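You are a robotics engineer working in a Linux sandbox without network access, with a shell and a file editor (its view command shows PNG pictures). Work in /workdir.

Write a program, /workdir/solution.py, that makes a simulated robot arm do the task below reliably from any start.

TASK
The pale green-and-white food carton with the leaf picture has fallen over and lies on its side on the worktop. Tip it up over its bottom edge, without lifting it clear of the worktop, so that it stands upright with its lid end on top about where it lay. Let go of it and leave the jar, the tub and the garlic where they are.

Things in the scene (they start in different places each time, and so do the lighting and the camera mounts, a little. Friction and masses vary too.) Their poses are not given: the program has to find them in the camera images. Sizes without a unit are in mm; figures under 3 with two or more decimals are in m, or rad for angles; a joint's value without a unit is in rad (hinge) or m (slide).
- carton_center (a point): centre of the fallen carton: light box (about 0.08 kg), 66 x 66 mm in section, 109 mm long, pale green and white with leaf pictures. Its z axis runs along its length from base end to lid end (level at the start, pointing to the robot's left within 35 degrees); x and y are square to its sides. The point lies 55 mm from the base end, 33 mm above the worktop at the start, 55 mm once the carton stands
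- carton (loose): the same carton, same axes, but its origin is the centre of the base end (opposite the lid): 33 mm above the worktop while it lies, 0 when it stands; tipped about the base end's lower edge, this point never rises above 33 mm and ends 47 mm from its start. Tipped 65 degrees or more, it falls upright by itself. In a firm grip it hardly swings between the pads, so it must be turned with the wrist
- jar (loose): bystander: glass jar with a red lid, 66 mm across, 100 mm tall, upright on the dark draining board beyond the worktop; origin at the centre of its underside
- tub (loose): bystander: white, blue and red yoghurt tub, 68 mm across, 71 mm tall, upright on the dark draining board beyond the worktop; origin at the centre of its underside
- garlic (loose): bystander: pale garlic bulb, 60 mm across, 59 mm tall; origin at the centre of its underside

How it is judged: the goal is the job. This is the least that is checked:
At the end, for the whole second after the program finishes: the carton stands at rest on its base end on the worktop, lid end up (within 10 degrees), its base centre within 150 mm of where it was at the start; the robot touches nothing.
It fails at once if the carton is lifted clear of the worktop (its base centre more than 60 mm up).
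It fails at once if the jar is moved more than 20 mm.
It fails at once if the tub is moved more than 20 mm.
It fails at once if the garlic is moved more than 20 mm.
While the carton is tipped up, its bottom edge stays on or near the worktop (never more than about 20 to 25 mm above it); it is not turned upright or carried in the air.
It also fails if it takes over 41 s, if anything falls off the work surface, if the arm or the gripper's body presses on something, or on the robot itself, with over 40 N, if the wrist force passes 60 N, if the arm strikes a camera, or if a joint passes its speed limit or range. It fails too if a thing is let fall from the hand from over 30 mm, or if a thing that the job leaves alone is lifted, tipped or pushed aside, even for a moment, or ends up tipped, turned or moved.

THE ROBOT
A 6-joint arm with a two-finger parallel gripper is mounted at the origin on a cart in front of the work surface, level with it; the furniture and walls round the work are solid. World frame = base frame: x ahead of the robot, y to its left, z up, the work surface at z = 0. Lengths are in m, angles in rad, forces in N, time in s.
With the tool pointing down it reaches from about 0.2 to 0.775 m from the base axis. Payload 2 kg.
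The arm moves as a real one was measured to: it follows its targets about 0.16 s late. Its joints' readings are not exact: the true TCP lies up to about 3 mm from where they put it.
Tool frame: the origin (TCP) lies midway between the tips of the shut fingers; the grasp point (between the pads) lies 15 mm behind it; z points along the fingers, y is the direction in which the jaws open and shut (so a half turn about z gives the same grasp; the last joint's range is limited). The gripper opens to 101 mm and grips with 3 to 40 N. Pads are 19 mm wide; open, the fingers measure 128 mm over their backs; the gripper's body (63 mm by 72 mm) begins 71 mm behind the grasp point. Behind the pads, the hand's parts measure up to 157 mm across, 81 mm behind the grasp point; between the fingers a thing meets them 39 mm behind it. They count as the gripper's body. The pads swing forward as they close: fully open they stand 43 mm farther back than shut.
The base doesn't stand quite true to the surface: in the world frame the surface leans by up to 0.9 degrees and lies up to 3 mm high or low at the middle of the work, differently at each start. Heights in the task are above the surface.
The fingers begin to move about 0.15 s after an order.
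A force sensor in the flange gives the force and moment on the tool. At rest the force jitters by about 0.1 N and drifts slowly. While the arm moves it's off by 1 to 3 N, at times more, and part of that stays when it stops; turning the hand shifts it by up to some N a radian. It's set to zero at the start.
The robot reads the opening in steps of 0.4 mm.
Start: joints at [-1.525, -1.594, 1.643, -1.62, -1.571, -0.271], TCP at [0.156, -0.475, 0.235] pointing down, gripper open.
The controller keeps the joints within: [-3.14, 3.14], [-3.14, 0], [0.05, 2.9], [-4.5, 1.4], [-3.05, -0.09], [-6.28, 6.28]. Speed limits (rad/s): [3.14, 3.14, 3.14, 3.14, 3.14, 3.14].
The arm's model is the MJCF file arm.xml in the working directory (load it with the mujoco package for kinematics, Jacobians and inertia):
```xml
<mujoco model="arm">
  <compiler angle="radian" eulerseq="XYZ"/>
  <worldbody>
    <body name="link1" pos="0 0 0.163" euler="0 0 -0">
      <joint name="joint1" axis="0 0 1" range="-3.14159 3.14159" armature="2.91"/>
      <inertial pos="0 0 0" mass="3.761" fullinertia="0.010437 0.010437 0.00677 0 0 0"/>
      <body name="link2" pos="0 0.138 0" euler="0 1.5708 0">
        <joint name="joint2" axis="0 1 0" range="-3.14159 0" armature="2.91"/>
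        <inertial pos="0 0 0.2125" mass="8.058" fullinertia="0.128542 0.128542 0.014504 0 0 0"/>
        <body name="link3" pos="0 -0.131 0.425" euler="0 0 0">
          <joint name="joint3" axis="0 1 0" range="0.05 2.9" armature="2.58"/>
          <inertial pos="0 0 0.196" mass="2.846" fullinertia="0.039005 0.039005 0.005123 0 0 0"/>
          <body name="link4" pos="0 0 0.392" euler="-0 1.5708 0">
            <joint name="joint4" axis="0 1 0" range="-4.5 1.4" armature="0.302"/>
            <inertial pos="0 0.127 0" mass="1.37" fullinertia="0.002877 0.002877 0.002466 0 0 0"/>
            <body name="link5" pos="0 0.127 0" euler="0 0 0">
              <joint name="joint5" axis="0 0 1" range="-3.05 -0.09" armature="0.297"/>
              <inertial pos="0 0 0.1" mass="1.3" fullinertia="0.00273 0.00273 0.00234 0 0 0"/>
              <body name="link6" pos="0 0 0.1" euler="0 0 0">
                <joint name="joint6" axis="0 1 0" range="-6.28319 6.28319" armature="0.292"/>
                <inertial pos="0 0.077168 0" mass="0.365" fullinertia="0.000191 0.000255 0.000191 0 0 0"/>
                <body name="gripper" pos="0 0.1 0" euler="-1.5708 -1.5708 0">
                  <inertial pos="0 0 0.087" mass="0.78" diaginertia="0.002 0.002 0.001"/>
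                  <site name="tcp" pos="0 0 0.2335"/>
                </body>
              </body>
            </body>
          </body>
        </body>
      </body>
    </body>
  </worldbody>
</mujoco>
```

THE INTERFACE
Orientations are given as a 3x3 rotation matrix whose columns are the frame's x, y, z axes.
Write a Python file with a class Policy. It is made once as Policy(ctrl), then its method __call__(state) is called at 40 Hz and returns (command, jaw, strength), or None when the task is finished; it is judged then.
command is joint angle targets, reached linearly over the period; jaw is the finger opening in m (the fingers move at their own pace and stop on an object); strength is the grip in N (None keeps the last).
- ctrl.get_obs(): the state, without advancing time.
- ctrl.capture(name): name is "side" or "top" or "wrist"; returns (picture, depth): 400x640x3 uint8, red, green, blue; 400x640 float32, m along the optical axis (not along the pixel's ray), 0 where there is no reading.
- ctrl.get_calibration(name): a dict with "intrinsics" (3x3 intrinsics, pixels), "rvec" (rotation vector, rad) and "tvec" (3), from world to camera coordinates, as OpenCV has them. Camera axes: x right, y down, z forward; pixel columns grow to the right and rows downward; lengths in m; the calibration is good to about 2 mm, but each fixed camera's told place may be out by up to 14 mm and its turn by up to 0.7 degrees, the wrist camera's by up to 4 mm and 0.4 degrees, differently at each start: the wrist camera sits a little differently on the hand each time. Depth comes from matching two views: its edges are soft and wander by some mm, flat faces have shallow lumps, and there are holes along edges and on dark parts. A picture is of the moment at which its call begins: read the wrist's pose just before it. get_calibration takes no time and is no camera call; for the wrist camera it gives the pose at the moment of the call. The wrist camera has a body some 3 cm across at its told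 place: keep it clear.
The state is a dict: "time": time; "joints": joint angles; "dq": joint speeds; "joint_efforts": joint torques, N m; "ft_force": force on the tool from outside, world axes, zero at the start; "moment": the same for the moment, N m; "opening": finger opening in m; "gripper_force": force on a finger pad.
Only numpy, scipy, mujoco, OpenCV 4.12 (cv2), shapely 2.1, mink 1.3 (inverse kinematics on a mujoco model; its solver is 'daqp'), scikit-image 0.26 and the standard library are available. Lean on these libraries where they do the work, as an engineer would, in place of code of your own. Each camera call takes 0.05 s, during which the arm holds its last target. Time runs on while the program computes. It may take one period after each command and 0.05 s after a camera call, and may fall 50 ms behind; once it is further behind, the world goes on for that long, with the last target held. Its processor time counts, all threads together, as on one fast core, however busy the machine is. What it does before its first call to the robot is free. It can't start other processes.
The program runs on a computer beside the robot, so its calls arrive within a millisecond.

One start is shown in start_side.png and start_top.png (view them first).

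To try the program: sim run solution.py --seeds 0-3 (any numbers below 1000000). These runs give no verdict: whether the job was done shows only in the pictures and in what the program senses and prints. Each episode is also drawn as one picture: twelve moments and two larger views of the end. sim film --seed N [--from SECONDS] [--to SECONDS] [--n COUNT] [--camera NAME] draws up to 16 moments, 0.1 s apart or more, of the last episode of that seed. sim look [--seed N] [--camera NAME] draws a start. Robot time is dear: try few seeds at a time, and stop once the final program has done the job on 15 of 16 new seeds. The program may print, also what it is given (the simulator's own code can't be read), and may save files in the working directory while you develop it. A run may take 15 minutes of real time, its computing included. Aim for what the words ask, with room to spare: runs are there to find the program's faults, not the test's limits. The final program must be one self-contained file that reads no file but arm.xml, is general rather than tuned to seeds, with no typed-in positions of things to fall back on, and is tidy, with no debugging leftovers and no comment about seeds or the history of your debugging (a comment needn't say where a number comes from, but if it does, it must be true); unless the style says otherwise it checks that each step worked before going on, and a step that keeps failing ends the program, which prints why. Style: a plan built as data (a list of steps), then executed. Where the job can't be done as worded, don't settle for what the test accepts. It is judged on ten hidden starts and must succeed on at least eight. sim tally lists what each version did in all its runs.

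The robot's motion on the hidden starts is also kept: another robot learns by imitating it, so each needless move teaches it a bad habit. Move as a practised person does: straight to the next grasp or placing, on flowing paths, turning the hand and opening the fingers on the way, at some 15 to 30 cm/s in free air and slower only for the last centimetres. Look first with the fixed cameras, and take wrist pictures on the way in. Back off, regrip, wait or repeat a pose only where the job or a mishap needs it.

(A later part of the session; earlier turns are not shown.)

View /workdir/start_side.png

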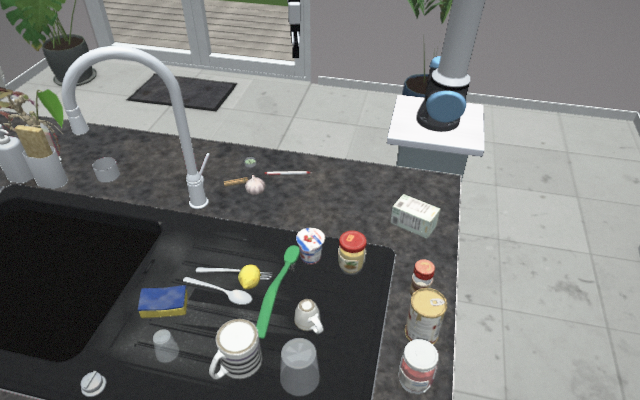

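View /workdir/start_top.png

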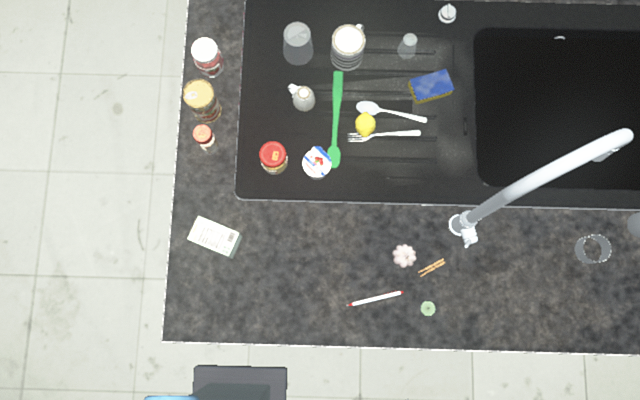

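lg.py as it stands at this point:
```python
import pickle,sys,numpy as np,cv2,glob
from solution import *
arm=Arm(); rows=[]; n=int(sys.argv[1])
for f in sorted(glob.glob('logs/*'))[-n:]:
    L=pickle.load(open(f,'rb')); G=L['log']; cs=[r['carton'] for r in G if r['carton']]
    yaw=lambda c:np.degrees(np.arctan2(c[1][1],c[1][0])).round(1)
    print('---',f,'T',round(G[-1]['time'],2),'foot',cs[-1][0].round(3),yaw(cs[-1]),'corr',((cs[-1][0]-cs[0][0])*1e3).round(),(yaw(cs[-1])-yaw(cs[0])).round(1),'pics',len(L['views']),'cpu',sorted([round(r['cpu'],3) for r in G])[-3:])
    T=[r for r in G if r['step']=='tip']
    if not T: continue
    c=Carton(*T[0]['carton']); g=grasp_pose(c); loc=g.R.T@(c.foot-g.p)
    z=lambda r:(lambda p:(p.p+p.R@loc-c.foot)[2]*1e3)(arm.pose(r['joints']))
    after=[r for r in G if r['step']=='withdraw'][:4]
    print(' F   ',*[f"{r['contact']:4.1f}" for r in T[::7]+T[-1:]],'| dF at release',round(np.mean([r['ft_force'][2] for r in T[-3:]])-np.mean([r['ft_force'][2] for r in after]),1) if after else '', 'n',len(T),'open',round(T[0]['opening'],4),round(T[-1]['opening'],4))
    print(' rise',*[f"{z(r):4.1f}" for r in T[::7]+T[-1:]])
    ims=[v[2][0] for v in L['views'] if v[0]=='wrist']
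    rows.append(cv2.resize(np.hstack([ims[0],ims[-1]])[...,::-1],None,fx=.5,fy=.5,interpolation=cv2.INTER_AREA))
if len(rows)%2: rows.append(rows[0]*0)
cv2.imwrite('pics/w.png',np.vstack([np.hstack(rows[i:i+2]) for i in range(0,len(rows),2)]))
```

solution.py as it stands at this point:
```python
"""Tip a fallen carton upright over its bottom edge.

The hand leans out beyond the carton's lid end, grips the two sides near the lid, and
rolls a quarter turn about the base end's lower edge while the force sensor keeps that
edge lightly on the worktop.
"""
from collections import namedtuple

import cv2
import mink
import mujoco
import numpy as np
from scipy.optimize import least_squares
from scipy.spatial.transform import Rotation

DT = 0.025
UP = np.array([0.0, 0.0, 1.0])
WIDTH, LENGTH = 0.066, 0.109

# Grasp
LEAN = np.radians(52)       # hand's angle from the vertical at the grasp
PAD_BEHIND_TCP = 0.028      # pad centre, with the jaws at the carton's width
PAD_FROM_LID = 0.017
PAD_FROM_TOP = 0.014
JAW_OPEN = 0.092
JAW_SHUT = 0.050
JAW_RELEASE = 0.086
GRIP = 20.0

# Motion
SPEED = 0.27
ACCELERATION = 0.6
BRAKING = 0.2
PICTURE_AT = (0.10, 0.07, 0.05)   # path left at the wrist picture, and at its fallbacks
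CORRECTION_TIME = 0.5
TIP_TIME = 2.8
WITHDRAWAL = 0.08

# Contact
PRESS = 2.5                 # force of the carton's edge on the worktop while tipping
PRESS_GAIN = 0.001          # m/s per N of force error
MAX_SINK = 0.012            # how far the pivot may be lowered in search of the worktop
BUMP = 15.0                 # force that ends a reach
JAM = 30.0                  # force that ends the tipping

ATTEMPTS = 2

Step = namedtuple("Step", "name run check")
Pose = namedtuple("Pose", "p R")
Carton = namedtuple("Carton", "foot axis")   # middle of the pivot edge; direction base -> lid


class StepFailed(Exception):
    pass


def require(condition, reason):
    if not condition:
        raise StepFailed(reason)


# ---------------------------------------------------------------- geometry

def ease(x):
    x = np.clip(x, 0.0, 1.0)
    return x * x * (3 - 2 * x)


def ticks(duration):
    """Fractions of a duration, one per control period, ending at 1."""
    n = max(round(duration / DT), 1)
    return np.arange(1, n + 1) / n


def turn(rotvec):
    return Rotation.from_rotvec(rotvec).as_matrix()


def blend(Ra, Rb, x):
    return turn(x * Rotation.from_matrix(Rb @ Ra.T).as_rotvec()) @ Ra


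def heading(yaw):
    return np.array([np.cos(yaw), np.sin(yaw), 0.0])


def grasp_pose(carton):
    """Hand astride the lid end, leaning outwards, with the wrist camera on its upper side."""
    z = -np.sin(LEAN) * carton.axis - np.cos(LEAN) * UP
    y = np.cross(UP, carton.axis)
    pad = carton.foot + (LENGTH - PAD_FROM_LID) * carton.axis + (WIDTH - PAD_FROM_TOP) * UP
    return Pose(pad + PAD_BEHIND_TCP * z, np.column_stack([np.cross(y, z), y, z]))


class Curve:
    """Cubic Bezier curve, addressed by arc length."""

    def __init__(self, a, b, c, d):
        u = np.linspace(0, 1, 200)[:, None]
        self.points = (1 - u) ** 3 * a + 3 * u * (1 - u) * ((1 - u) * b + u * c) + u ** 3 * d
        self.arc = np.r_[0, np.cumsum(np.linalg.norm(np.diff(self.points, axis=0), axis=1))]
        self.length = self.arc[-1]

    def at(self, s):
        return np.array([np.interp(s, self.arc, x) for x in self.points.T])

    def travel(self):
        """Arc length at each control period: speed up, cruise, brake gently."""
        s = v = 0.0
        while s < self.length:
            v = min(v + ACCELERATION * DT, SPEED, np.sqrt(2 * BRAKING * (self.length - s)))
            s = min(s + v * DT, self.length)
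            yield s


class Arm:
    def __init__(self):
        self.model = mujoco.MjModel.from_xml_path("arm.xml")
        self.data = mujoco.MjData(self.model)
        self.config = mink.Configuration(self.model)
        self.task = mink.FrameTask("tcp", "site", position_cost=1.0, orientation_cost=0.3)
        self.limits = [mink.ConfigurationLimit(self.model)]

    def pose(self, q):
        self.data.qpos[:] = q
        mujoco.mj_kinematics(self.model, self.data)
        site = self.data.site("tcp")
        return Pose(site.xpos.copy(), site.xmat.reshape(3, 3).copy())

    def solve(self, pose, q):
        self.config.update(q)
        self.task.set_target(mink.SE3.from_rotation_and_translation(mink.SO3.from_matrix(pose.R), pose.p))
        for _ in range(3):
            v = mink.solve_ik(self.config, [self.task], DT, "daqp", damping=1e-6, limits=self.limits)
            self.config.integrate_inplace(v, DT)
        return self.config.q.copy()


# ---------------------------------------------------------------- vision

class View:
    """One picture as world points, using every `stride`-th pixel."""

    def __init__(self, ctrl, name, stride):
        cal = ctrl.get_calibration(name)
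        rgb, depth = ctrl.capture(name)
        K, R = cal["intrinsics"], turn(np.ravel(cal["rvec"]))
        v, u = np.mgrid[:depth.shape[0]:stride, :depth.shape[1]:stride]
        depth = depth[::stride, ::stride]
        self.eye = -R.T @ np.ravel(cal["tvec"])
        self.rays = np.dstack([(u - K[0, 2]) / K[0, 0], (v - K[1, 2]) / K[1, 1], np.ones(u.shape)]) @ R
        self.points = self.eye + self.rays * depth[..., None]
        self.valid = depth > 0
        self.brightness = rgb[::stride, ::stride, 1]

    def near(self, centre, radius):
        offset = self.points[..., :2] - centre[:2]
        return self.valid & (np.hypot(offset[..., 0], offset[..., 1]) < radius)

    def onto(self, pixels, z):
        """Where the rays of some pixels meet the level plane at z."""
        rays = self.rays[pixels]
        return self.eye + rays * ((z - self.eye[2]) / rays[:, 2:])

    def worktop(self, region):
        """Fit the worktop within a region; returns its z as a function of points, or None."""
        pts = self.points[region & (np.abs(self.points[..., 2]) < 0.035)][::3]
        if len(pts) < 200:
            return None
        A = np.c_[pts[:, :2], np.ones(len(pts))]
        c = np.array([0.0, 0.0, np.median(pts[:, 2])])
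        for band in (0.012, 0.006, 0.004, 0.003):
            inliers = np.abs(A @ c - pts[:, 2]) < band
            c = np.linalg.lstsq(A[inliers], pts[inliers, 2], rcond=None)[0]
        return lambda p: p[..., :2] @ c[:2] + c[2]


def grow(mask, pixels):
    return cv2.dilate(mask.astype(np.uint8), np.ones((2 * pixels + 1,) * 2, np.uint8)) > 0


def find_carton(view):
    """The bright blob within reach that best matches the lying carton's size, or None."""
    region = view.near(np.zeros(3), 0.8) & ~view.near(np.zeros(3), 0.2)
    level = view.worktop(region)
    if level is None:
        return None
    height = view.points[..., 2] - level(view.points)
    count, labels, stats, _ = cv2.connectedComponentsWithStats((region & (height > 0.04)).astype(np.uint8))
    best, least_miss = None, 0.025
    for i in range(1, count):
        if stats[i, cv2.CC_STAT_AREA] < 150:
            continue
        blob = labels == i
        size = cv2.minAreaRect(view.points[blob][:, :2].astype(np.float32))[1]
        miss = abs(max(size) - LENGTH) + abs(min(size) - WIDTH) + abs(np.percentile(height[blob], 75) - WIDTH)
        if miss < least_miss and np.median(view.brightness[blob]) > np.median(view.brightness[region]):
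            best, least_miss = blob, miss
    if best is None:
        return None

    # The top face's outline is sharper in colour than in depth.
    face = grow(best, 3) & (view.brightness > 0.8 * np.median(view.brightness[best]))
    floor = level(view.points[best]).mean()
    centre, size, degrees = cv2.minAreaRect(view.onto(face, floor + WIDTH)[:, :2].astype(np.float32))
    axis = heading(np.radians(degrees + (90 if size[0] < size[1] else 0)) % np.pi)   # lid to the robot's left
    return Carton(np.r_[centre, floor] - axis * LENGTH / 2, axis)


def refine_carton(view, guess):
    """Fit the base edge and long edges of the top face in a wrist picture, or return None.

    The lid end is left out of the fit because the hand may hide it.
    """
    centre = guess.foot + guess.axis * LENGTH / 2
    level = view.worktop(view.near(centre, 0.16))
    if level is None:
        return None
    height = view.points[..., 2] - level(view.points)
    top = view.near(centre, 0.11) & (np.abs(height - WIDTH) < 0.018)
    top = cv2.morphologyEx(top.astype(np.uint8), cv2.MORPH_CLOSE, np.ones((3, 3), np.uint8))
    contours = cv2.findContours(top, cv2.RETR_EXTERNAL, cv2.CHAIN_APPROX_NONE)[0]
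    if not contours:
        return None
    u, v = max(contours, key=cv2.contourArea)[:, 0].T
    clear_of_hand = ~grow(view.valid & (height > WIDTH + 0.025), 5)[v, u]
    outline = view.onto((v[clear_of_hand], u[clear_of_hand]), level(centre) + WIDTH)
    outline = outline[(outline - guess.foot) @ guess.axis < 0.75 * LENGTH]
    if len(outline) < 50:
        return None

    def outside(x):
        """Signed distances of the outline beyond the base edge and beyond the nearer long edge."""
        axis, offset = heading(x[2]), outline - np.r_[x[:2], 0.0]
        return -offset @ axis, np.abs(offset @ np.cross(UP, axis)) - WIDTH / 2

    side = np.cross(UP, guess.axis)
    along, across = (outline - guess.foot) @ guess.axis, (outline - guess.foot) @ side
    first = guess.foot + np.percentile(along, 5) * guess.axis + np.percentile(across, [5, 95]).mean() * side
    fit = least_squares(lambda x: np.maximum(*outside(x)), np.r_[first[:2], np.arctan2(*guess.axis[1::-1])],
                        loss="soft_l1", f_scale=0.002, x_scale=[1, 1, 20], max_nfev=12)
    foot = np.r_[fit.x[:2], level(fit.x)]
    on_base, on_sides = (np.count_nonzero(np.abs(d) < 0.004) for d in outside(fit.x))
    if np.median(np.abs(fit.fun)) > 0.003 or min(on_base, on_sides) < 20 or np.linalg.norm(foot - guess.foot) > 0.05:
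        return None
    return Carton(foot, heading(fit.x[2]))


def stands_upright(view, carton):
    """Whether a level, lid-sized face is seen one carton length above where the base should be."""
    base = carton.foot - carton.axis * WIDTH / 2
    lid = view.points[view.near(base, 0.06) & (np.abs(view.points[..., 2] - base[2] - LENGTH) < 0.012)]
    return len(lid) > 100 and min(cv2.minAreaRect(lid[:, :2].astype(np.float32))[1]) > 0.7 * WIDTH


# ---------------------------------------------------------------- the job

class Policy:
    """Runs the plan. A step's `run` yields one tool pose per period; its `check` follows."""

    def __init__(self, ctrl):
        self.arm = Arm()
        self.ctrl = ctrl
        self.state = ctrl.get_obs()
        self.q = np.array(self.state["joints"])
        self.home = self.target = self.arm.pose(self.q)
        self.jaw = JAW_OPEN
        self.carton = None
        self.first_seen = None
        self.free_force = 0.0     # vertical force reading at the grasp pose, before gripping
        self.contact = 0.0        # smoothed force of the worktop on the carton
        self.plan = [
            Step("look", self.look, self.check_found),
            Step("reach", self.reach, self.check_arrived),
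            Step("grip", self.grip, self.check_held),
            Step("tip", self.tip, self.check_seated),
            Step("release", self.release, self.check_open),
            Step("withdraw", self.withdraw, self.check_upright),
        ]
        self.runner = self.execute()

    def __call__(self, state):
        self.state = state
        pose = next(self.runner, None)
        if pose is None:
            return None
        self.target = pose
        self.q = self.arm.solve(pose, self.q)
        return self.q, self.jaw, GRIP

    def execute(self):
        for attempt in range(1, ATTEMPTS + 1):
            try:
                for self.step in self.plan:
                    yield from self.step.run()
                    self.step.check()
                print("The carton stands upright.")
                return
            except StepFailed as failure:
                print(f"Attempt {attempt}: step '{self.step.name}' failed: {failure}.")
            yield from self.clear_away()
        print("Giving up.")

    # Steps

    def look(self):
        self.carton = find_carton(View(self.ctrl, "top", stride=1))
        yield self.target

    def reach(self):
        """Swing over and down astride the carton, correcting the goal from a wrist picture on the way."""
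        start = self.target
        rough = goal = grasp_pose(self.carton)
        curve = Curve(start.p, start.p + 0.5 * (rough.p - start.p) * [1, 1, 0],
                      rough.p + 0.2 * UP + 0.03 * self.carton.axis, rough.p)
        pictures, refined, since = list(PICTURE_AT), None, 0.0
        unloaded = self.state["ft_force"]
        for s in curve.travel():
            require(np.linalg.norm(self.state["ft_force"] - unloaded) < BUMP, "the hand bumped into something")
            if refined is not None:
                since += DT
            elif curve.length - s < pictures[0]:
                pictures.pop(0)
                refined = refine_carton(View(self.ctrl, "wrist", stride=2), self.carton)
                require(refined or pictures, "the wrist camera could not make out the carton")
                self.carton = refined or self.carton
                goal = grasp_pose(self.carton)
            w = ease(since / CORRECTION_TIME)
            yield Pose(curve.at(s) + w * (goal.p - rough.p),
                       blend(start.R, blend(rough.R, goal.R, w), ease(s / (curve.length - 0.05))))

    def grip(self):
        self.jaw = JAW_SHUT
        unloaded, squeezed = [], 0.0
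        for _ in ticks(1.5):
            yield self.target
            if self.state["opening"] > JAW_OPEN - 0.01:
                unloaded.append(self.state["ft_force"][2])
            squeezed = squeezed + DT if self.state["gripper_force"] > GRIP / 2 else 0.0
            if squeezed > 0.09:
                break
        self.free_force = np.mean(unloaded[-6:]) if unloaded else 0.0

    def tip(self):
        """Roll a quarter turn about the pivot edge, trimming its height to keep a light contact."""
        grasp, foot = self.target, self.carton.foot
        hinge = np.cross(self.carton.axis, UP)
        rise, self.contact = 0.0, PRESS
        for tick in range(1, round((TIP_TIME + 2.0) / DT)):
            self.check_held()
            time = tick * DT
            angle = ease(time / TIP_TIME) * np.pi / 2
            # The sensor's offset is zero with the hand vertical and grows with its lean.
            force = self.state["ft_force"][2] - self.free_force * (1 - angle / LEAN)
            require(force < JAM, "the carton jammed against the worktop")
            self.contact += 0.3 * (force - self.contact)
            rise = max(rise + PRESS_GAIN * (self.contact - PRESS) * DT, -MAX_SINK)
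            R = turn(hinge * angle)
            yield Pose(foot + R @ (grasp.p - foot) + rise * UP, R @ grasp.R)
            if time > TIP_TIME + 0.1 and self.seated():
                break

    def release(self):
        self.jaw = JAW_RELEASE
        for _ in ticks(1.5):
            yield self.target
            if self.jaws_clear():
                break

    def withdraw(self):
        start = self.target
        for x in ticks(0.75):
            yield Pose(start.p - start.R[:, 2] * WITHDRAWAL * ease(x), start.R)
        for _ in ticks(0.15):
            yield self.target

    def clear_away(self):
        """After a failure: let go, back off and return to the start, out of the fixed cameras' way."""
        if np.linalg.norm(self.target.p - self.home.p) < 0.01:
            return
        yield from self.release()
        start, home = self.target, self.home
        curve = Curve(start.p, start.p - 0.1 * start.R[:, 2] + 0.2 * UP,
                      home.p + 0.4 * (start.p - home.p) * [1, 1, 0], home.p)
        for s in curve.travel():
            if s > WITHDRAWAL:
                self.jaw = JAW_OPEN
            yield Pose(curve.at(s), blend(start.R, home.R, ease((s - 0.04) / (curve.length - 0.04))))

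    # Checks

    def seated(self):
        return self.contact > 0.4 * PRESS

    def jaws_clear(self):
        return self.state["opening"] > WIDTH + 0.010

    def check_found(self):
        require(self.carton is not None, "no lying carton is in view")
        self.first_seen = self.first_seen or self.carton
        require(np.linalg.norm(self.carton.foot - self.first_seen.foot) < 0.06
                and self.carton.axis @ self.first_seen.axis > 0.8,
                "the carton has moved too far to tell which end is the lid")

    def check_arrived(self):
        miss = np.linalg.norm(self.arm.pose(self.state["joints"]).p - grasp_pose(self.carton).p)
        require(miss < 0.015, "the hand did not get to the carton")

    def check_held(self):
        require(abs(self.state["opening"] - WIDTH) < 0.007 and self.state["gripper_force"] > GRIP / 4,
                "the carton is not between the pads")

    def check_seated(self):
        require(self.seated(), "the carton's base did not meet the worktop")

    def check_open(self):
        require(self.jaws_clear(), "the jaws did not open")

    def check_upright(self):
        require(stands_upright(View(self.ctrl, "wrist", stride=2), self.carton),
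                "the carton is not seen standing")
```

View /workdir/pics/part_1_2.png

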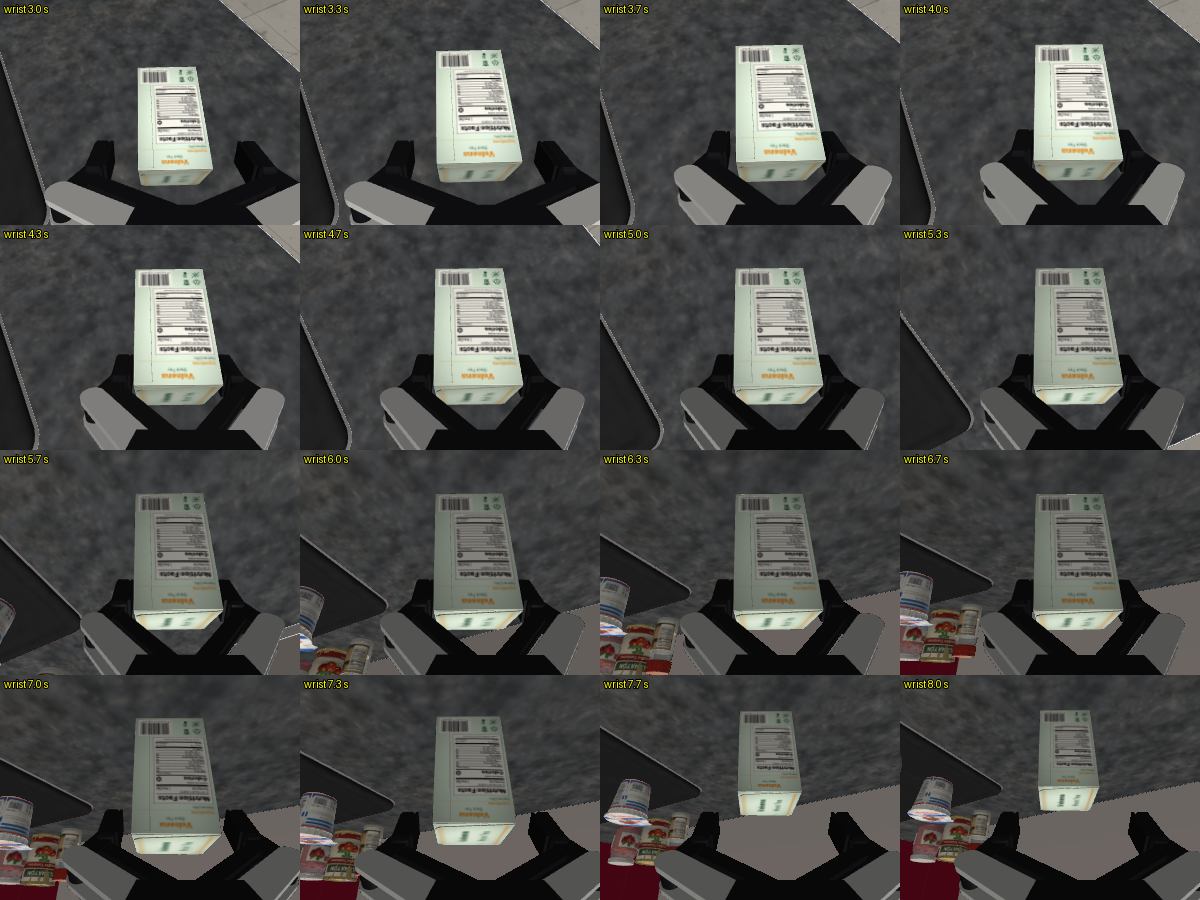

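```bash
cd /workdir; cat > t3.py <<'E'
exec(open('off.py').read().split('sh=')[0])
for f in sorted(glob.glob('logs/*')):
    L=pickle.load(open(f,'rb')); n,cal,r=L['views'][1]; c=Carton(*L['log'][-1]['carton']); v=View(F(cal,r),'',1)
    ce=c.foot+c.axis*.055; lv=v.worktop(v.near(ce,.16)); h=v.points[...,2]-lv(v.points)
    top=v.near(ce,.11)&(abs(h-.066)<.018); m=grow(top,8)&(v.brightness>.7*np.median(v.brightness[top]))
    p=v.onto(m,lv(ce)+.066)-c.foot; al=p@c.axis; ac=p@np.cross(UP,c.axis); k=(al>.005)&(al<.04)
    print('base',np.percentile(al[abs(ac)<.025],.1).round(4),'sides',np.percentile(ac[k],[.2,99.8]).round(4),'top h',np.median(h[top]).round(4), 'bright',np.median(v.brightness[top]),np.percentile(v.brightness[v.near(ce,.1)&(abs(h)<.005)],[50,99]))
E
python3 t3.py
```

```text
base -0.0015 sides [-0.0297  0.0316] top h 0.0641 bright 245.0 [ 97. 113.]
base -0.0021 sides [-0.0273  0.0335] top h 0.0647 bright 247.0 [105. 121.]
base -0.0022 sides [-0.0315  0.0302] top h 0.0641 bright 245.0 [ 99. 117.]
base -0.0008 sides [-0.0309  0.0307] top h 0.0646 bright 245.0 [ 96. 111.]
```

```bash
cd /workdir; python3 - <<'E'
s=open('solution.py').read()
a=s.index('    top = view.near(centre, 0.11)'); b=s.index('    outline = outline[(')
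s=s[:a]+'''    top = view.near(centre, 0.11) & (np.abs(height - WIDTH) < 0.018)
    if np.count_nonzero(top) < 300:
        return None
    contours = cv2.findContours(view.bright_face(top).astype(np.uint8), cv2.RETR_EXTERNAL, cv2.CHAIN_APPROX_NONE)[0]
    u, v = max(contours, key=cv2.contourArea)[:, 0].T
    clear_of_hand = ~grow(view.valid & (height > WIDTH + 0.025), 5)[v, u]
    outline = view.onto((v[clear_of_hand], u[clear_of_hand]), level(centre) + np.median(height[top]))
'''+s[b:]
s=s.replace('''
    # The top face's outline is sharper in colour than in depth.
    face = grow(best, 3) & (view.brightness > 0.8 * np.median(view.brightness[best]))
    floor = level(view.points[best]).mean()
    centre, size, degrees = cv2.minAreaRect(view.onto(face, floor + WIDTH)[:, :2].astype(np.float32))
''','''    floor = level(view.points[best]).mean()
    face = view.onto(view.bright_face(best), floor + WIDTH)
    centre, size, degrees = cv2.minAreaRect(face[:, :2].astype(np.float32))
''')
g='''def grow(mask, pixels):
    return cv2.dilate(mask.astype(np.uint8), np.ones((2 * pixels + 1,) * 2, np.uint8)) > 0


'''
s=s.replace(g,'').replace('class View:',g+'class View:')
s=s.replace('''    def onto(self''','''    def bright_face(self, rough):
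        """Sharpen a pale face's mask from depth by its colour, which has crisper edges."""
        return grow(rough, 3) & (self.brightness >= 0.75 * np.median(self.brightness[rough]))

    def onto(self''')
s=s.replace("np.cross(UP, axis)) - WIDTH / 2","np.cross(UP, axis)) - x[3] / 2")
a=s.index('    fit = least_squares'); b=s.index('    return Carton(foot, heading')
s=s[:a]+'''    yaw = np.arctan2(guess.axis[1], guess.axis[0])
    fit = least_squares(lambda x: np.maximum(*outside(x)), np.r_[first[:2], yaw, WIDTH],
                        loss="soft_l1", f_scale=0.001, x_scale=[1, 1, 20, 1], max_nfev=12)
    foot = np.r_[fit.x[:2], level(fit.x)]
    edge_points = min(np.count_nonzero(np.abs(d) < 0.003) for d in outside(fit.x))
    if (edge_points < 20 or np.median(np.abs(fit.fun)) > 0.003 or abs(fit.x[3] - WIDTH) > 0.01
            or np.linalg.norm(foot - guess.foot) > 0.05):
        return None
'''+s[b:]
s=s.replace('''"""Signed distances of the outline beyond the base edge and beyond the nearer long edge."""''','''"""Outline's distances beyond the base edge and the nearer long edge; x = (foot x, y, yaw, width)."""''')
open('solution.py','w').write(s)
E
cat > t4.py <<'E'
exec(open('off.py').read().split('sh=')[0])
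import solution
ls=solution.least_squares
def w(*a,**k):
    r=ls(*a,**k); print('  width',r.x[3].round(4),'res',np.median(abs(r.fun)).round(5),len(r.fun),r.nfev,end=' '); return r
solution.least_squares=w
for f in sorted(glob.glob('logs/*')):
    L=pickle.load(open(f,'rb')); c=Carton(*L['log'][-1]['carton'])
    g=find_carton(View(F(*L['views'][0][1:]),'',1)); t=time.time(); r=refine_carton(View(F(*L['views'][1][1:]),'',2),g)
    d=r.foot-c.foot; print((d@c.axis).round(4),(d@np.cross(UP,c.axis)).round(4),np.degrees(np.cross(c.axis,r.axis)[2]).round(1),np.degrees(np.cross(g.axis,r.axis)[2]).round(1),round(time.time()-t,3))
E
python3 t4.py
```

```text
  width 0.0604 res 0.00036 141 10 -0.0014 0.0006 1.2 1.2 0.035
  width 0.0612 res 0.00022 95 12 -0.0018 0.0033 -0.5 -0.3 0.033
  width 0.06 res 0.00034 135 10 -0.002 -0.0023 3.0 0.9 0.025
  width 0.0606 res 0.00032 148 9 -0.0004 -0.0004 1.5 0.0 0.025
```

```bash
cd /workdir; sed -i 's/abs(fit.x\[3\] - WIDTH) > 0.01$/abs(fit.x[3] - WIDTH) > 0.012/' solution.py; mv logs/* old/
cat solution.py > fault.py; cat >> fault.py <<'E'
_h=Policy.check_held
def _f(s):
    if not hasattr(s,'once'):
        s.once=1; require(False,'injected')
    _h(s)
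Policy.check_held=_f
E
cat devtail.py >> fault.py; sim run fault.py --seeds 5; python3 lg.py 1
```

```text
seed 5: ran (17.27 s)
  peaks (forces smoothed over 0.04 s; joint_speed as a share of its limit): {'wrist_N': 8.27, 'joint_speed': 0.47}
  printed:
    Attempt 1: step 'grip' failed: injected.
    The carton stands upright.
    log 15110.209
seed 5 drawn, picture: /workdir/pics/film_15_5.png
1 run
--- logs/15110.209.pkl T 15.93 foot [ 0.535 -0.086  0.004] 75.9 corr [-0. -1.  5.] 1.0 pics 5 cpu [0.037, 0.079, 0.08]
 F     2.4  1.2  1.0  1.3  1.2  1.5  1.1  0.6  0.2  1.4  0.3 -1.1 -1.4 -1.6 -0.9  2.1  3.5  4.9 | dF at release 6.0 n 116 open 0.0649 0.0649
 rise  0.2  0.0 -0.2 -0.4 -0.7 -1.0 -1.4 -1.8 -2.3 -2.8 -3.2 -3.5 -4.0 -4.4 -4.9 -5.2 -5.2 -5.2
```

View /workdir/pics/film_15_5.png

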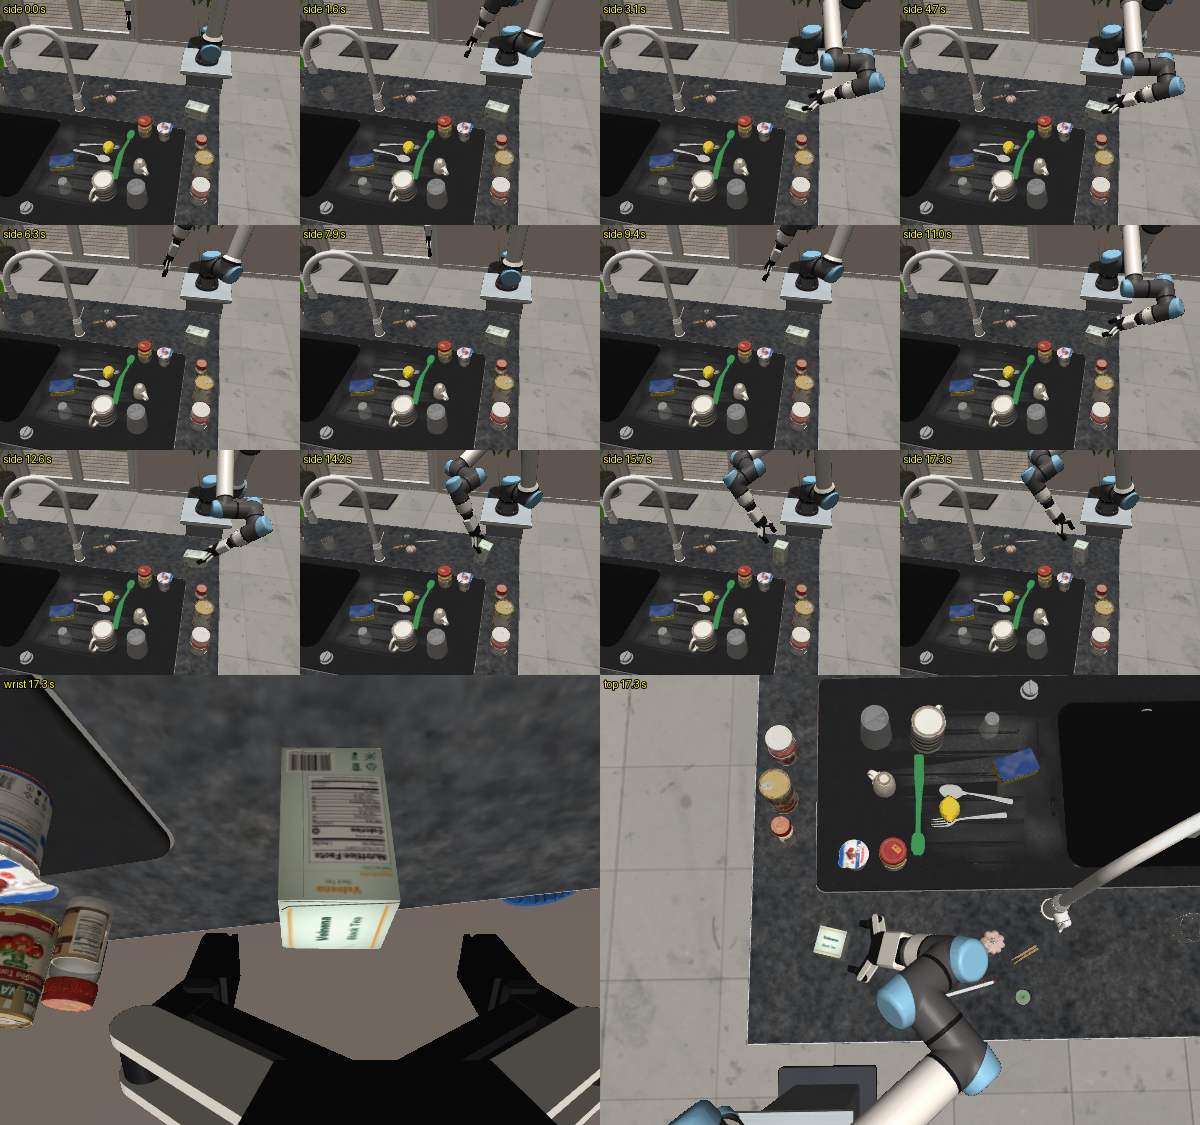

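```bash
cd /workdir; sed -i 's/^PRESS = 2.5 /PRESS = 3.5 /; s/^PRESS_GAIN = 0.001  /PRESS_GAIN = 0.0012 /' solution.py; cat solution.py devtail.py > dev.py; sim run dev.py --seeds 10-13 | grep -v drawn; python3 lg.py 4
```

```text
seed 10: ran (9.32 s)
  peaks (forces smoothed over 0.04 s; joint_speed as a share of its limit): {'wrist_N': 11.72, 'joint_speed': 0.48}
  printed:
    The carton stands upright.
    log 15146.431
seed 11: ran (9.25 s)
  peaks (forces smoothed over 0.04 s; joint_speed as a share of its limit): {'wrist_N': 14.04, 'joint_speed': 0.57}
  printed:
    The carton stands upright.
    log 15144.888
seed 12: ran (9.17 s)
  peaks (forces smoothed over 0.04 s; joint_speed as a share of its limit): {'wrist_N': 6.08, 'joint_speed': 0.47}
  printed:
    The carton stands upright.
    log 15144.799
seed 13: ran (9.07 s)
  peaks (forces smoothed over 0.04 s; joint_speed as a share of its limit): {'wrist_N': 7.54, 'joint_speed': 0.4}
  printed:
    The carton stands upright.
    log 15146.127
4 run
--- logs/15144.799.pkl T 7.83 foot [ 0.486 -0.098  0.004] 119.4 corr [ 1. -9.  6.] 0.4 pics 3 cpu [0.013, 0.027, 0.131]
 F     3.0  1.0  1.6  3.0  4.4  5.0  5.0  4.1  3.4  2.8  1.9  0.0  2.6  2.7  2.6  1.5  3.3  4.8 | dF at release 4.3 n 116 open 0.0649 0.0649
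 rise  0.2 -0.1 -0.4 -0.7 -1.0 -1.2 -1.1 -0.9 -0.9 -0.8 -0.9 -1.1 -1.4 -1.6 -1.8 -1.9 -2.1 -2.1
--- logs/15144.888.pkl T 7.9 foot [ 0.483 -0.117 -0.005] 58.1 corr [18.  2. 15.] 0.0 pics 3 cpu [0.016, 0.029, 0.113]
 F     3.4  1.7  0.5  1.9  3.8  5.0  7.6 11.5 12.5  7.9  5.4  9.7  9.0  1.3  0.6  6.8  6.7  3.2 | dF at release 2.6 n 116 open 0.0649 0.0649
 rise  0.3  0.1 -0.3 -0.7 -1.0 -1.1 -0.8 -0.1  1.1  2.5  3.4  4.1  5.1  5.9  6.3  6.3  6.7  6.9
--- logs/15146.127.pkl T 7.72 foot [ 0.508 -0.151  0.006] 123.0 corr [-18. -10.  -8.] -0.2 pics 3 cpu [0.017, 0.03, 0.099]
 F     3.5  1.8  1.4  1.9  4.3  6.0  6.6  5.0  3.9  3.9  4.3  4.6  1.8  3.0  3.3  3.1  3.2  3.7 | dF at release 5.0 n 116 open 0.0649 0.0649
 rise  0.3  0.0 -0.3 -0.6 -0.9 -1.1 -0.9 -0.4 -0.0  0.3  0.5  0.8  0.9  0.9  0.8  0.8  0.8  0.8
--- logs/15146.431.pkl T 7.97 foot [ 0.553 -0.155  0.005] 67.2 corr [ 7. -3.  6.] 1.2 pics 3 cpu [0.019, 0.028, 0.087]
 F     3.4  1.9  0.6  0.9  2.2  2.8  3.8  5.1  8.7 10.2  8.3  4.5  4.4  4.0  3.1  3.7  3.6  3.7 | dF at release 3.2 n 116 open 0.0653 0.0649
 rise  0.3  0.1 -0.3 -0.8 -1.3 -1.7 -2.0 -2.1 -1.7 -1.0  0.0  1.0  1.6  2.0  2.3  2.5  2.6  2.6
```

```bash
cd /workdir; sed -i 's/^PRESS = 3.5 /PRESS = 3.0 /; s/^GRIP = 20.0/GRIP = 25.0/' solution.py; sed -i 's/^        self.carton = None$/        self.step = None\n        self.carton = None/' solution.py; sim run solution.py --seeds 100-107 | grep -v printed
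```

```text
seed 100: ran (9.41 s, 0.08 s of it while the program computed)
  peaks (forces smoothed over 0.04 s; joint_speed as a share of its limit): {'wrist_N': 9.19, 'joint_speed': 0.52}
    The carton stands upright.
seed 101: ran (9.25 s)
  peaks (forces smoothed over 0.04 s; joint_speed as a share of its limit): {'wrist_N': 9.58, 'joint_speed': 0.38}
    The carton stands upright.
seed 102: ran (9.36 s, 0.06 s of it while the program computed)
  peaks (forces smoothed over 0.04 s; joint_speed as a share of its limit): {'wrist_N': 6.06, 'joint_speed': 0.49}
    The carton stands upright.
seed 103: ran (9.1 s)
  peaks (forces smoothed over 0.04 s; joint_speed as a share of its limit): {'wrist_N': 9.14, 'joint_speed': 0.44}
    The carton stands upright.
seed 104: ran (9.4 s)
  peaks (forces smoothed over 0.04 s; joint_speed as a share of its limit): {'wrist_N': 6.92, 'joint_speed': 0.51}
    The carton stands upright.
seed 105: ran (9.4 s)
  peaks (forces smoothed over 0.04 s; joint_speed as a share of its limit): {'wrist_N': 7.04, 'joint_speed': 0.4}
    The carton stands upright.
seed 106: ran (9.17 s)
  peaks (forces smoothed over 0.04 s; joint_speed as a share of its limit): {'wrist_N': 4.8, 'joint_speed': 0.4}
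    The carton stands upright.
seed 107: ran (9.22 s)
  peaks (forces smoothed over 0.04 s; joint_speed as a share of its limit): {'wrist_N': 6.69, 'joint_speed': 0.38}
    The carton stands upright.
seed 100 drawn, picture: /workdir/pics/film_27_100.png
seed 101 drawn, picture: /workdir/pics/film_27_101.png
seed 102 drawn, picture: /workdir/pics/film_27_102.png
seed 103 drawn, picture: /workdir/pics/film_27_103.png
seed 104 drawn, picture: /workdir/pics/film_27_104.png
seed 105 drawn, picture: /workdir/pics/film_27_105.png
seed 106 drawn, picture: /workdir/pics/film_27_106.png
seed 107 drawn, picture: /workdir/pics/film_27_107.png
8 run
```

```bash
cd /workdir; sim run solution.py --seeds 108-115 | grep -v -e printed -e drawn; python3 - <<'E'
import cv2,glob,numpy as np
T=[]
for s in range(100,116):
    im=cv2.imread(glob.glob(f'pics/film_*_{s}.png')[0])
    a=cv2.resize(im[60:170,110:260],(245,180)); b=cv2.resize(im[675+60:675+170,0:1],(1,1)) if 0 else cv2.resize(im[510:620,1010:1160],(245,180))
    t=np.hstack([a,b,cv2.resize(im[790:1050,720:1060],(235,180))]); cv2.putText(t,str(s),(3,15),0,.5,(0,255,255)); T.append(t)
cv2.imwrite('pics/all.png',np.vstack([np.hstack(T[i:i+2]) for i in range(0,16,2)]))
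E
sim tally
```

View /workdir/pics/all.png

```bash
cd /workdir; sed -n 15,250p solution.py
```

```text
seed 108: ran (9.37 s)
  peaks (forces smoothed over 0.04 s; joint_speed as a share of its limit): {'wrist_N': 8.61, 'joint_speed': 0.44}
    The carton stands upright.
seed 109: ran (9.35 s)
  peaks (forces smoothed over 0.04 s; joint_speed as a share of its limit): {'wrist_N': 6.4, 'joint_speed': 0.47}
    The carton stands upright.
seed 110: ran (9.27 s)
  peaks (forces smoothed over 0.04 s; joint_speed as a share of its limit): {'wrist_N': 7.56, 'joint_speed': 0.41}
    The carton stands upright.
seed 111: ran (9.17 s)
  peaks (forces smoothed over 0.04 s; joint_speed as a share of its limit): {'wrist_N': 6.95, 'joint_speed': 0.47}
    The carton stands upright.
seed 112: ran (9.4 s)
  peaks (forces smoothed over 0.04 s; joint_speed as a share of its limit): {'wrist_N': 8.48, 'joint_speed': 0.56}
    The carton stands upright.
seed 113: ran (9.35 s)
  peaks (forces smoothed over 0.04 s; joint_speed as a share of its limit): {'wrist_N': 6.83, 'joint_speed': 0.4}
    The carton stands upright.
seed 114: ran (9.05 s)
  peaks (forces smoothed over 0.04 s; joint_speed as a share of its limit): {'wrist_N': 6.69, 'joint_speed': 0.4}
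    The carton stands upright.
seed 115: ran (9.22 s)
  peaks (forces smoothed over 0.04 s; joint_speed as a share of its limit): {'wrist_N': 10.0, 'joint_speed': 0.42}
    The carton stands upright.
8 run
version 1, grab.py: 8 runs, on seeds 0-7; peak wrist force 0 N, highest fall 0 mm, largest shift of a thing to be left alone 0 mm
version 2, dev.py: 2 runs, on seeds 1-2; peak wrist force 18 N, highest fall 3 mm, largest shift of a thing to be left alone 0 mm
version 3, dev.py: 4 runs, on seeds 0-3; peak wrist force 11 N, highest fall 0 mm, largest shift of a thing to be left alone 0 mm
version 4, fault.py: 1 runs, on seeds 5; peak wrist force 8 N, highest fall 0 mm, largest shift of a thing to be left alone 0 mm
version 5, dev.py: 4 runs, on seeds 10-13; peak wrist force 14 N, highest fall 0 mm, largest shift of a thing to be left alone 0 mm
version 6, solution.py as it stands: 16 runs, on seeds 100-115; peak wrist force 10 N, highest fall 0 mm, largest shift of a thing to be left alone 0 mm
```

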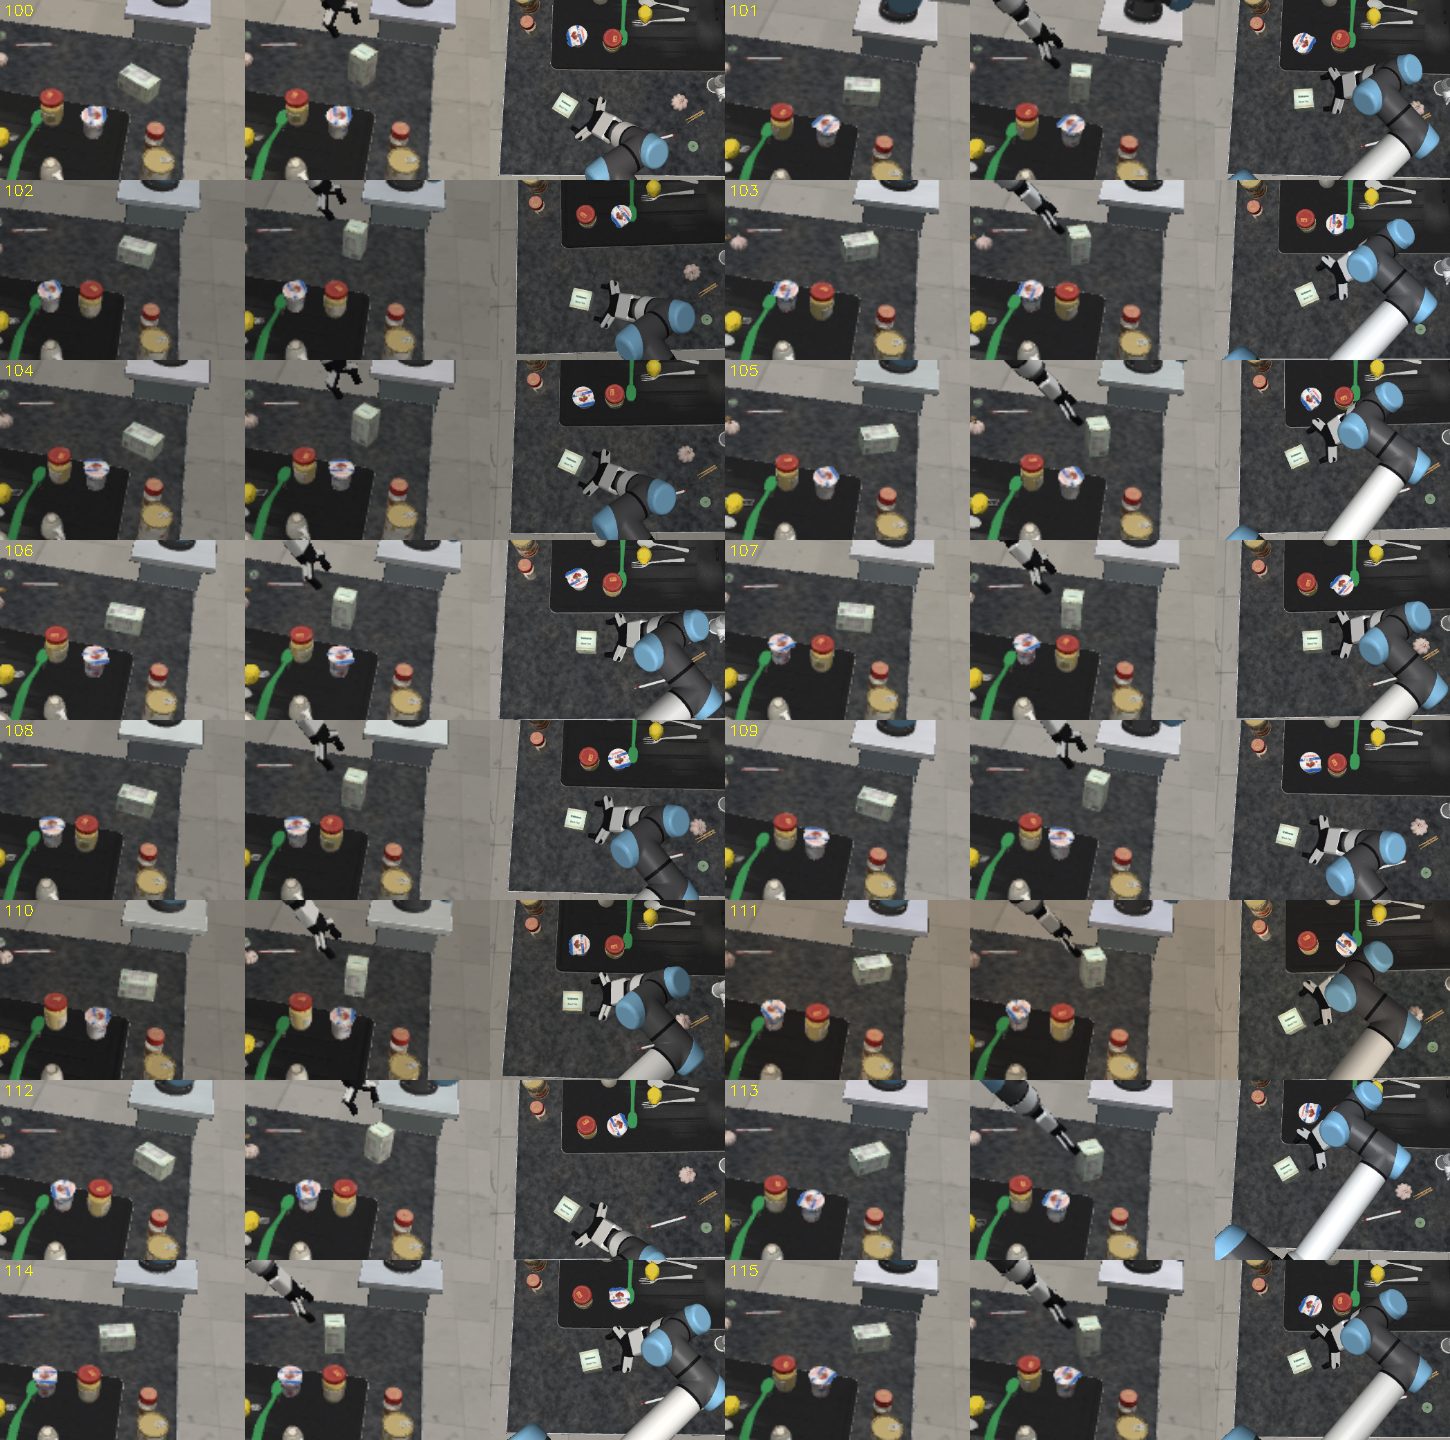

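```text

DT = 0.025
UP = np.array([0.0, 0.0, 1.0])
WIDTH, LENGTH = 0.066, 0.109

# Grasp
LEAN = np.radians(52)       # hand's angle from the vertical at the grasp
PAD_BEHIND_TCP = 0.028      # pad centre, with the jaws at the carton's width
PAD_FROM_LID = 0.017
PAD_FROM_TOP = 0.014
JAW_OPEN = 0.092
JAW_SHUT = 0.050
JAW_RELEASE = 0.086
GRIP = 25.0

# Motion
SPEED = 0.27
ACCELERATION = 0.6
BRAKING = 0.2
PICTURE_AT = (0.10, 0.07, 0.05)   # path left at the wrist picture, and at its fallbacks
CORRECTION_TIME = 0.5
TIP_TIME = 2.8
WITHDRAWAL = 0.08

# Contact
PRESS = 3.0                 # force of the carton's edge on the worktop while tipping
PRESS_GAIN = 0.0012         # m/s per N of force error
MAX_SINK = 0.012            # how far the pivot may be lowered in search of the worktop
BUMP = 15.0                 # force that ends a reach
JAM = 30.0                  # force that ends the tipping

ATTEMPTS = 2

Step = namedtuple("Step", "name run check")
Pose = namedtuple("Pose", "p R")
Carton = namedtuple("Carton", "foot axis")   # middle of the pivot edge; direction base -> lid


class StepFailed(Exception):
    pass


def require(condition, reason):
    if not condition:
        raise StepFailed(reason)


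# ---------------------------------------------------------------- geometry

def ease(x):
    x = np.clip(x, 0.0, 1.0)
    return x * x * (3 - 2 * x)


def ticks(duration):
    """Fractions of a duration, one per control period, ending at 1."""
    n = max(round(duration / DT), 1)
    return np.arange(1, n + 1) / n


def turn(rotvec):
    return Rotation.from_rotvec(rotvec).as_matrix()


def blend(Ra, Rb, x):
    return turn(x * Rotation.from_matrix(Rb @ Ra.T).as_rotvec()) @ Ra


def heading(yaw):
    return np.array([np.cos(yaw), np.sin(yaw), 0.0])


def grasp_pose(carton):
    """Hand astride the lid end, leaning outwards, with the wrist camera on its upper side."""
    z = -np.sin(LEAN) * carton.axis - np.cos(LEAN) * UP
    y = np.cross(UP, carton.axis)
    pad = carton.foot + (LENGTH - PAD_FROM_LID) * carton.axis + (WIDTH - PAD_FROM_TOP) * UP
    return Pose(pad + PAD_BEHIND_TCP * z, np.column_stack([np.cross(y, z), y, z]))


class Curve:
    """Cubic Bezier curve, addressed by arc length."""

    def __init__(self, a, b, c, d):
        u = np.linspace(0, 1, 200)[:, None]
        self.points = (1 - u) ** 3 * a + 3 * u * (1 - u) * ((1 - u) * b + u * c) + u ** 3 * d
        self.arc = np.r_[0, np.cumsum(np.linalg.norm(np.diff(self.points, axis=0), axis=1))]
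        self.length = self.arc[-1]

    def at(self, s):
        return np.array([np.interp(s, self.arc, x) for x in self.points.T])

    def travel(self):
        """Arc length at each control period: speed up, cruise, brake gently."""
        s = v = 0.0
        while s < self.length:
            v = min(v + ACCELERATION * DT, SPEED, np.sqrt(2 * BRAKING * (self.length - s)))
            s = min(s + v * DT, self.length)
            yield s


class Arm:
    def __init__(self):
        self.model = mujoco.MjModel.from_xml_path("arm.xml")
        self.data = mujoco.MjData(self.model)
        self.config = mink.Configuration(self.model)
        self.task = mink.FrameTask("tcp", "site", position_cost=1.0, orientation_cost=0.3)
        self.limits = [mink.ConfigurationLimit(self.model)]

    def pose(self, q):
        self.data.qpos[:] = q
        mujoco.mj_kinematics(self.model, self.data)
        site = self.data.site("tcp")
        return Pose(site.xpos.copy(), site.xmat.reshape(3, 3).copy())

    def solve(self, pose, q):
        self.config.update(q)
        self.task.set_target(mink.SE3.from_rotation_and_translation(mink.SO3.from_matrix(pose.R), pose.p))
        for _ in range(3):
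            v = mink.solve_ik(self.config, [self.task], DT, "daqp", damping=1e-6, limits=self.limits)
            self.config.integrate_inplace(v, DT)
        return self.config.q.copy()


# ---------------------------------------------------------------- vision

def grow(mask, pixels):
    return cv2.dilate(mask.astype(np.uint8), np.ones((2 * pixels + 1,) * 2, np.uint8)) > 0


class View:
    """One picture as world points, using every `stride`-th pixel."""

    def __init__(self, ctrl, name, stride):
        cal = ctrl.get_calibration(name)
        rgb, depth = ctrl.capture(name)
        K, R = cal["intrinsics"], turn(np.ravel(cal["rvec"]))
        v, u = np.mgrid[:depth.shape[0]:stride, :depth.shape[1]:stride]
        depth = depth[::stride, ::stride]
        self.eye = -R.T @ np.ravel(cal["tvec"])
        self.rays = np.dstack([(u - K[0, 2]) / K[0, 0], (v - K[1, 2]) / K[1, 1], np.ones(u.shape)]) @ R
        self.points = self.eye + self.rays * depth[..., None]
        self.valid = depth > 0
        self.brightness = rgb[::stride, ::stride, 1]

    def near(self, centre, radius):
        offset = self.points[..., :2] - centre[:2]
        return self.valid & (np.hypot(offset[..., 0], offset[..., 1]) < radius)

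    def bright_face(self, rough):
        """Sharpen a pale face's mask from depth by its colour, which has crisper edges."""
        return grow(rough, 3) & (self.brightness >= 0.75 * np.median(self.brightness[rough]))

    def onto(self, pixels, z):
        """Where the rays of some pixels meet the level plane at z."""
        rays = self.rays[pixels]
        return self.eye + rays * ((z - self.eye[2]) / rays[:, 2:])

    def worktop(self, region):
        """Fit the worktop within a region; returns its z as a function of points, or None."""
        pts = self.points[region & (np.abs(self.points[..., 2]) < 0.035)][::3]
        if len(pts) < 200:
            return None
        A = np.c_[pts[:, :2], np.ones(len(pts))]
        c = np.array([0.0, 0.0, np.median(pts[:, 2])])
        for band in (0.012, 0.006, 0.004, 0.003):
            inliers = np.abs(A @ c - pts[:, 2]) < band
            c = np.linalg.lstsq(A[inliers], pts[inliers, 2], rcond=None)[0]
        return lambda p: p[..., :2] @ c[:2] + c[2]


def find_carton(view):
    """The bright blob within reach that best matches the lying carton's size, or None."""
    region = view.near(np.zeros(3), 0.8) & ~view.near(np.zeros(3), 0.2)
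    level = view.worktop(region)
    if level is None:
        return None
    height = view.points[..., 2] - level(view.points)
    count, labels, stats, _ = cv2.connectedComponentsWithStats((region & (height > 0.04)).astype(np.uint8))
    best, least_miss = None, 0.025
    for i in range(1, count):
        if stats[i, cv2.CC_STAT_AREA] < 150:
            continue
        blob = labels == i
        size = cv2.minAreaRect(view.points[blob][:, :2].astype(np.float32))[1]
        miss = abs(max(size) - LENGTH) + abs(min(size) - WIDTH) + abs(np.percentile(height[blob], 75) - WIDTH)
        if miss < least_miss and np.median(view.brightness[blob]) > np.median(view.brightness[region]):
            best, least_miss = blob, miss
    if best is None:
        return None
    floor = level(view.points[best]).mean()
    face = view.onto(view.bright_face(best), floor + WIDTH)
    centre, size, degrees = cv2.minAreaRect(face[:, :2].astype(np.float32))
    axis = heading(np.radians(degrees + (90 if size[0] < size[1] else 0)) % np.pi)   # lid to the robot's left
    return Carton(np.r_[centre, floor] - axis * LENGTH / 2, axis)


def refine_carton(view, guess):
    """Fit the base edge and long edges of the top face in a wrist picture, or return None.

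    The lid end is left out of the fit because the hand may hide it.
    """
    centre = guess.foot + guess.axis * LENGTH / 2
    level = view.worktop(view.near(centre, 0.16))
    if level is None:
        return None
    height = view.points[..., 2] - level(view.points)
    top = view.near(centre, 0.11) & (np.abs(height - WIDTH) < 0.018)
    if np.count_nonzero(top) < 300:
        return None
    contours = cv2.findContours(view.bright_face(top).astype(np.uint8), cv2.RETR_EXTERNAL, cv2.CHAIN_APPROX_NONE)[0]
    u, v = max(contours, key=cv2.contourArea)[:, 0].T
    clear_of_hand = ~grow(view.valid & (height > WIDTH + 0.025), 5)[v, u]
    outline = view.onto((v[clear_of_hand], u[clear_of_hand]), level(centre) + np.median(height[top]))
    outline = outline[(outline - guess.foot) @ guess.axis < 0.75 * LENGTH]
    if len(outline) < 50:
        return None

    def outside(x):
        """Outline's distances beyond the base edge and the nearer long edge; x = (foot x, y, yaw, width)."""
        axis, offset = heading(x[2]), outline - np.r_[x[:2], 0.0]
        return -offset @ axis, np.abs(offset @ np.cross(UP, axis)) - x[3] / 2

    side = np.cross(UP, guess.axis)
    along, across = (outline - guess.foot) @ guess.axis, (outline - guess.foot) @ side
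    first = guess.foot + np.percentile(along, 5) * guess.axis + np.percentile(across, [5, 95]).mean() * side
    yaw = np.arctan2(guess.axis[1], guess.axis[0])
    fit = least_squares(lambda x: np.maximum(*outside(x)), np.r_[first[:2], yaw, WIDTH],
                        loss="soft_l1", f_scale=0.001, x_scale=[1, 1, 20, 1], max_nfev=12)
    foot = np.r_[fit.x[:2], level(fit.x)]
    edge_points = min(np.count_nonzero(np.abs(d) < 0.003) for d in outside(fit.x))
    if (edge_points < 20 or np.median(np.abs(fit.fun)) > 0.003 or abs(fit.x[3] - WIDTH) > 0.012
            or np.linalg.norm(foot - guess.foot) > 0.05):
        return None
    return Carton(foot, heading(fit.x[2]))
```

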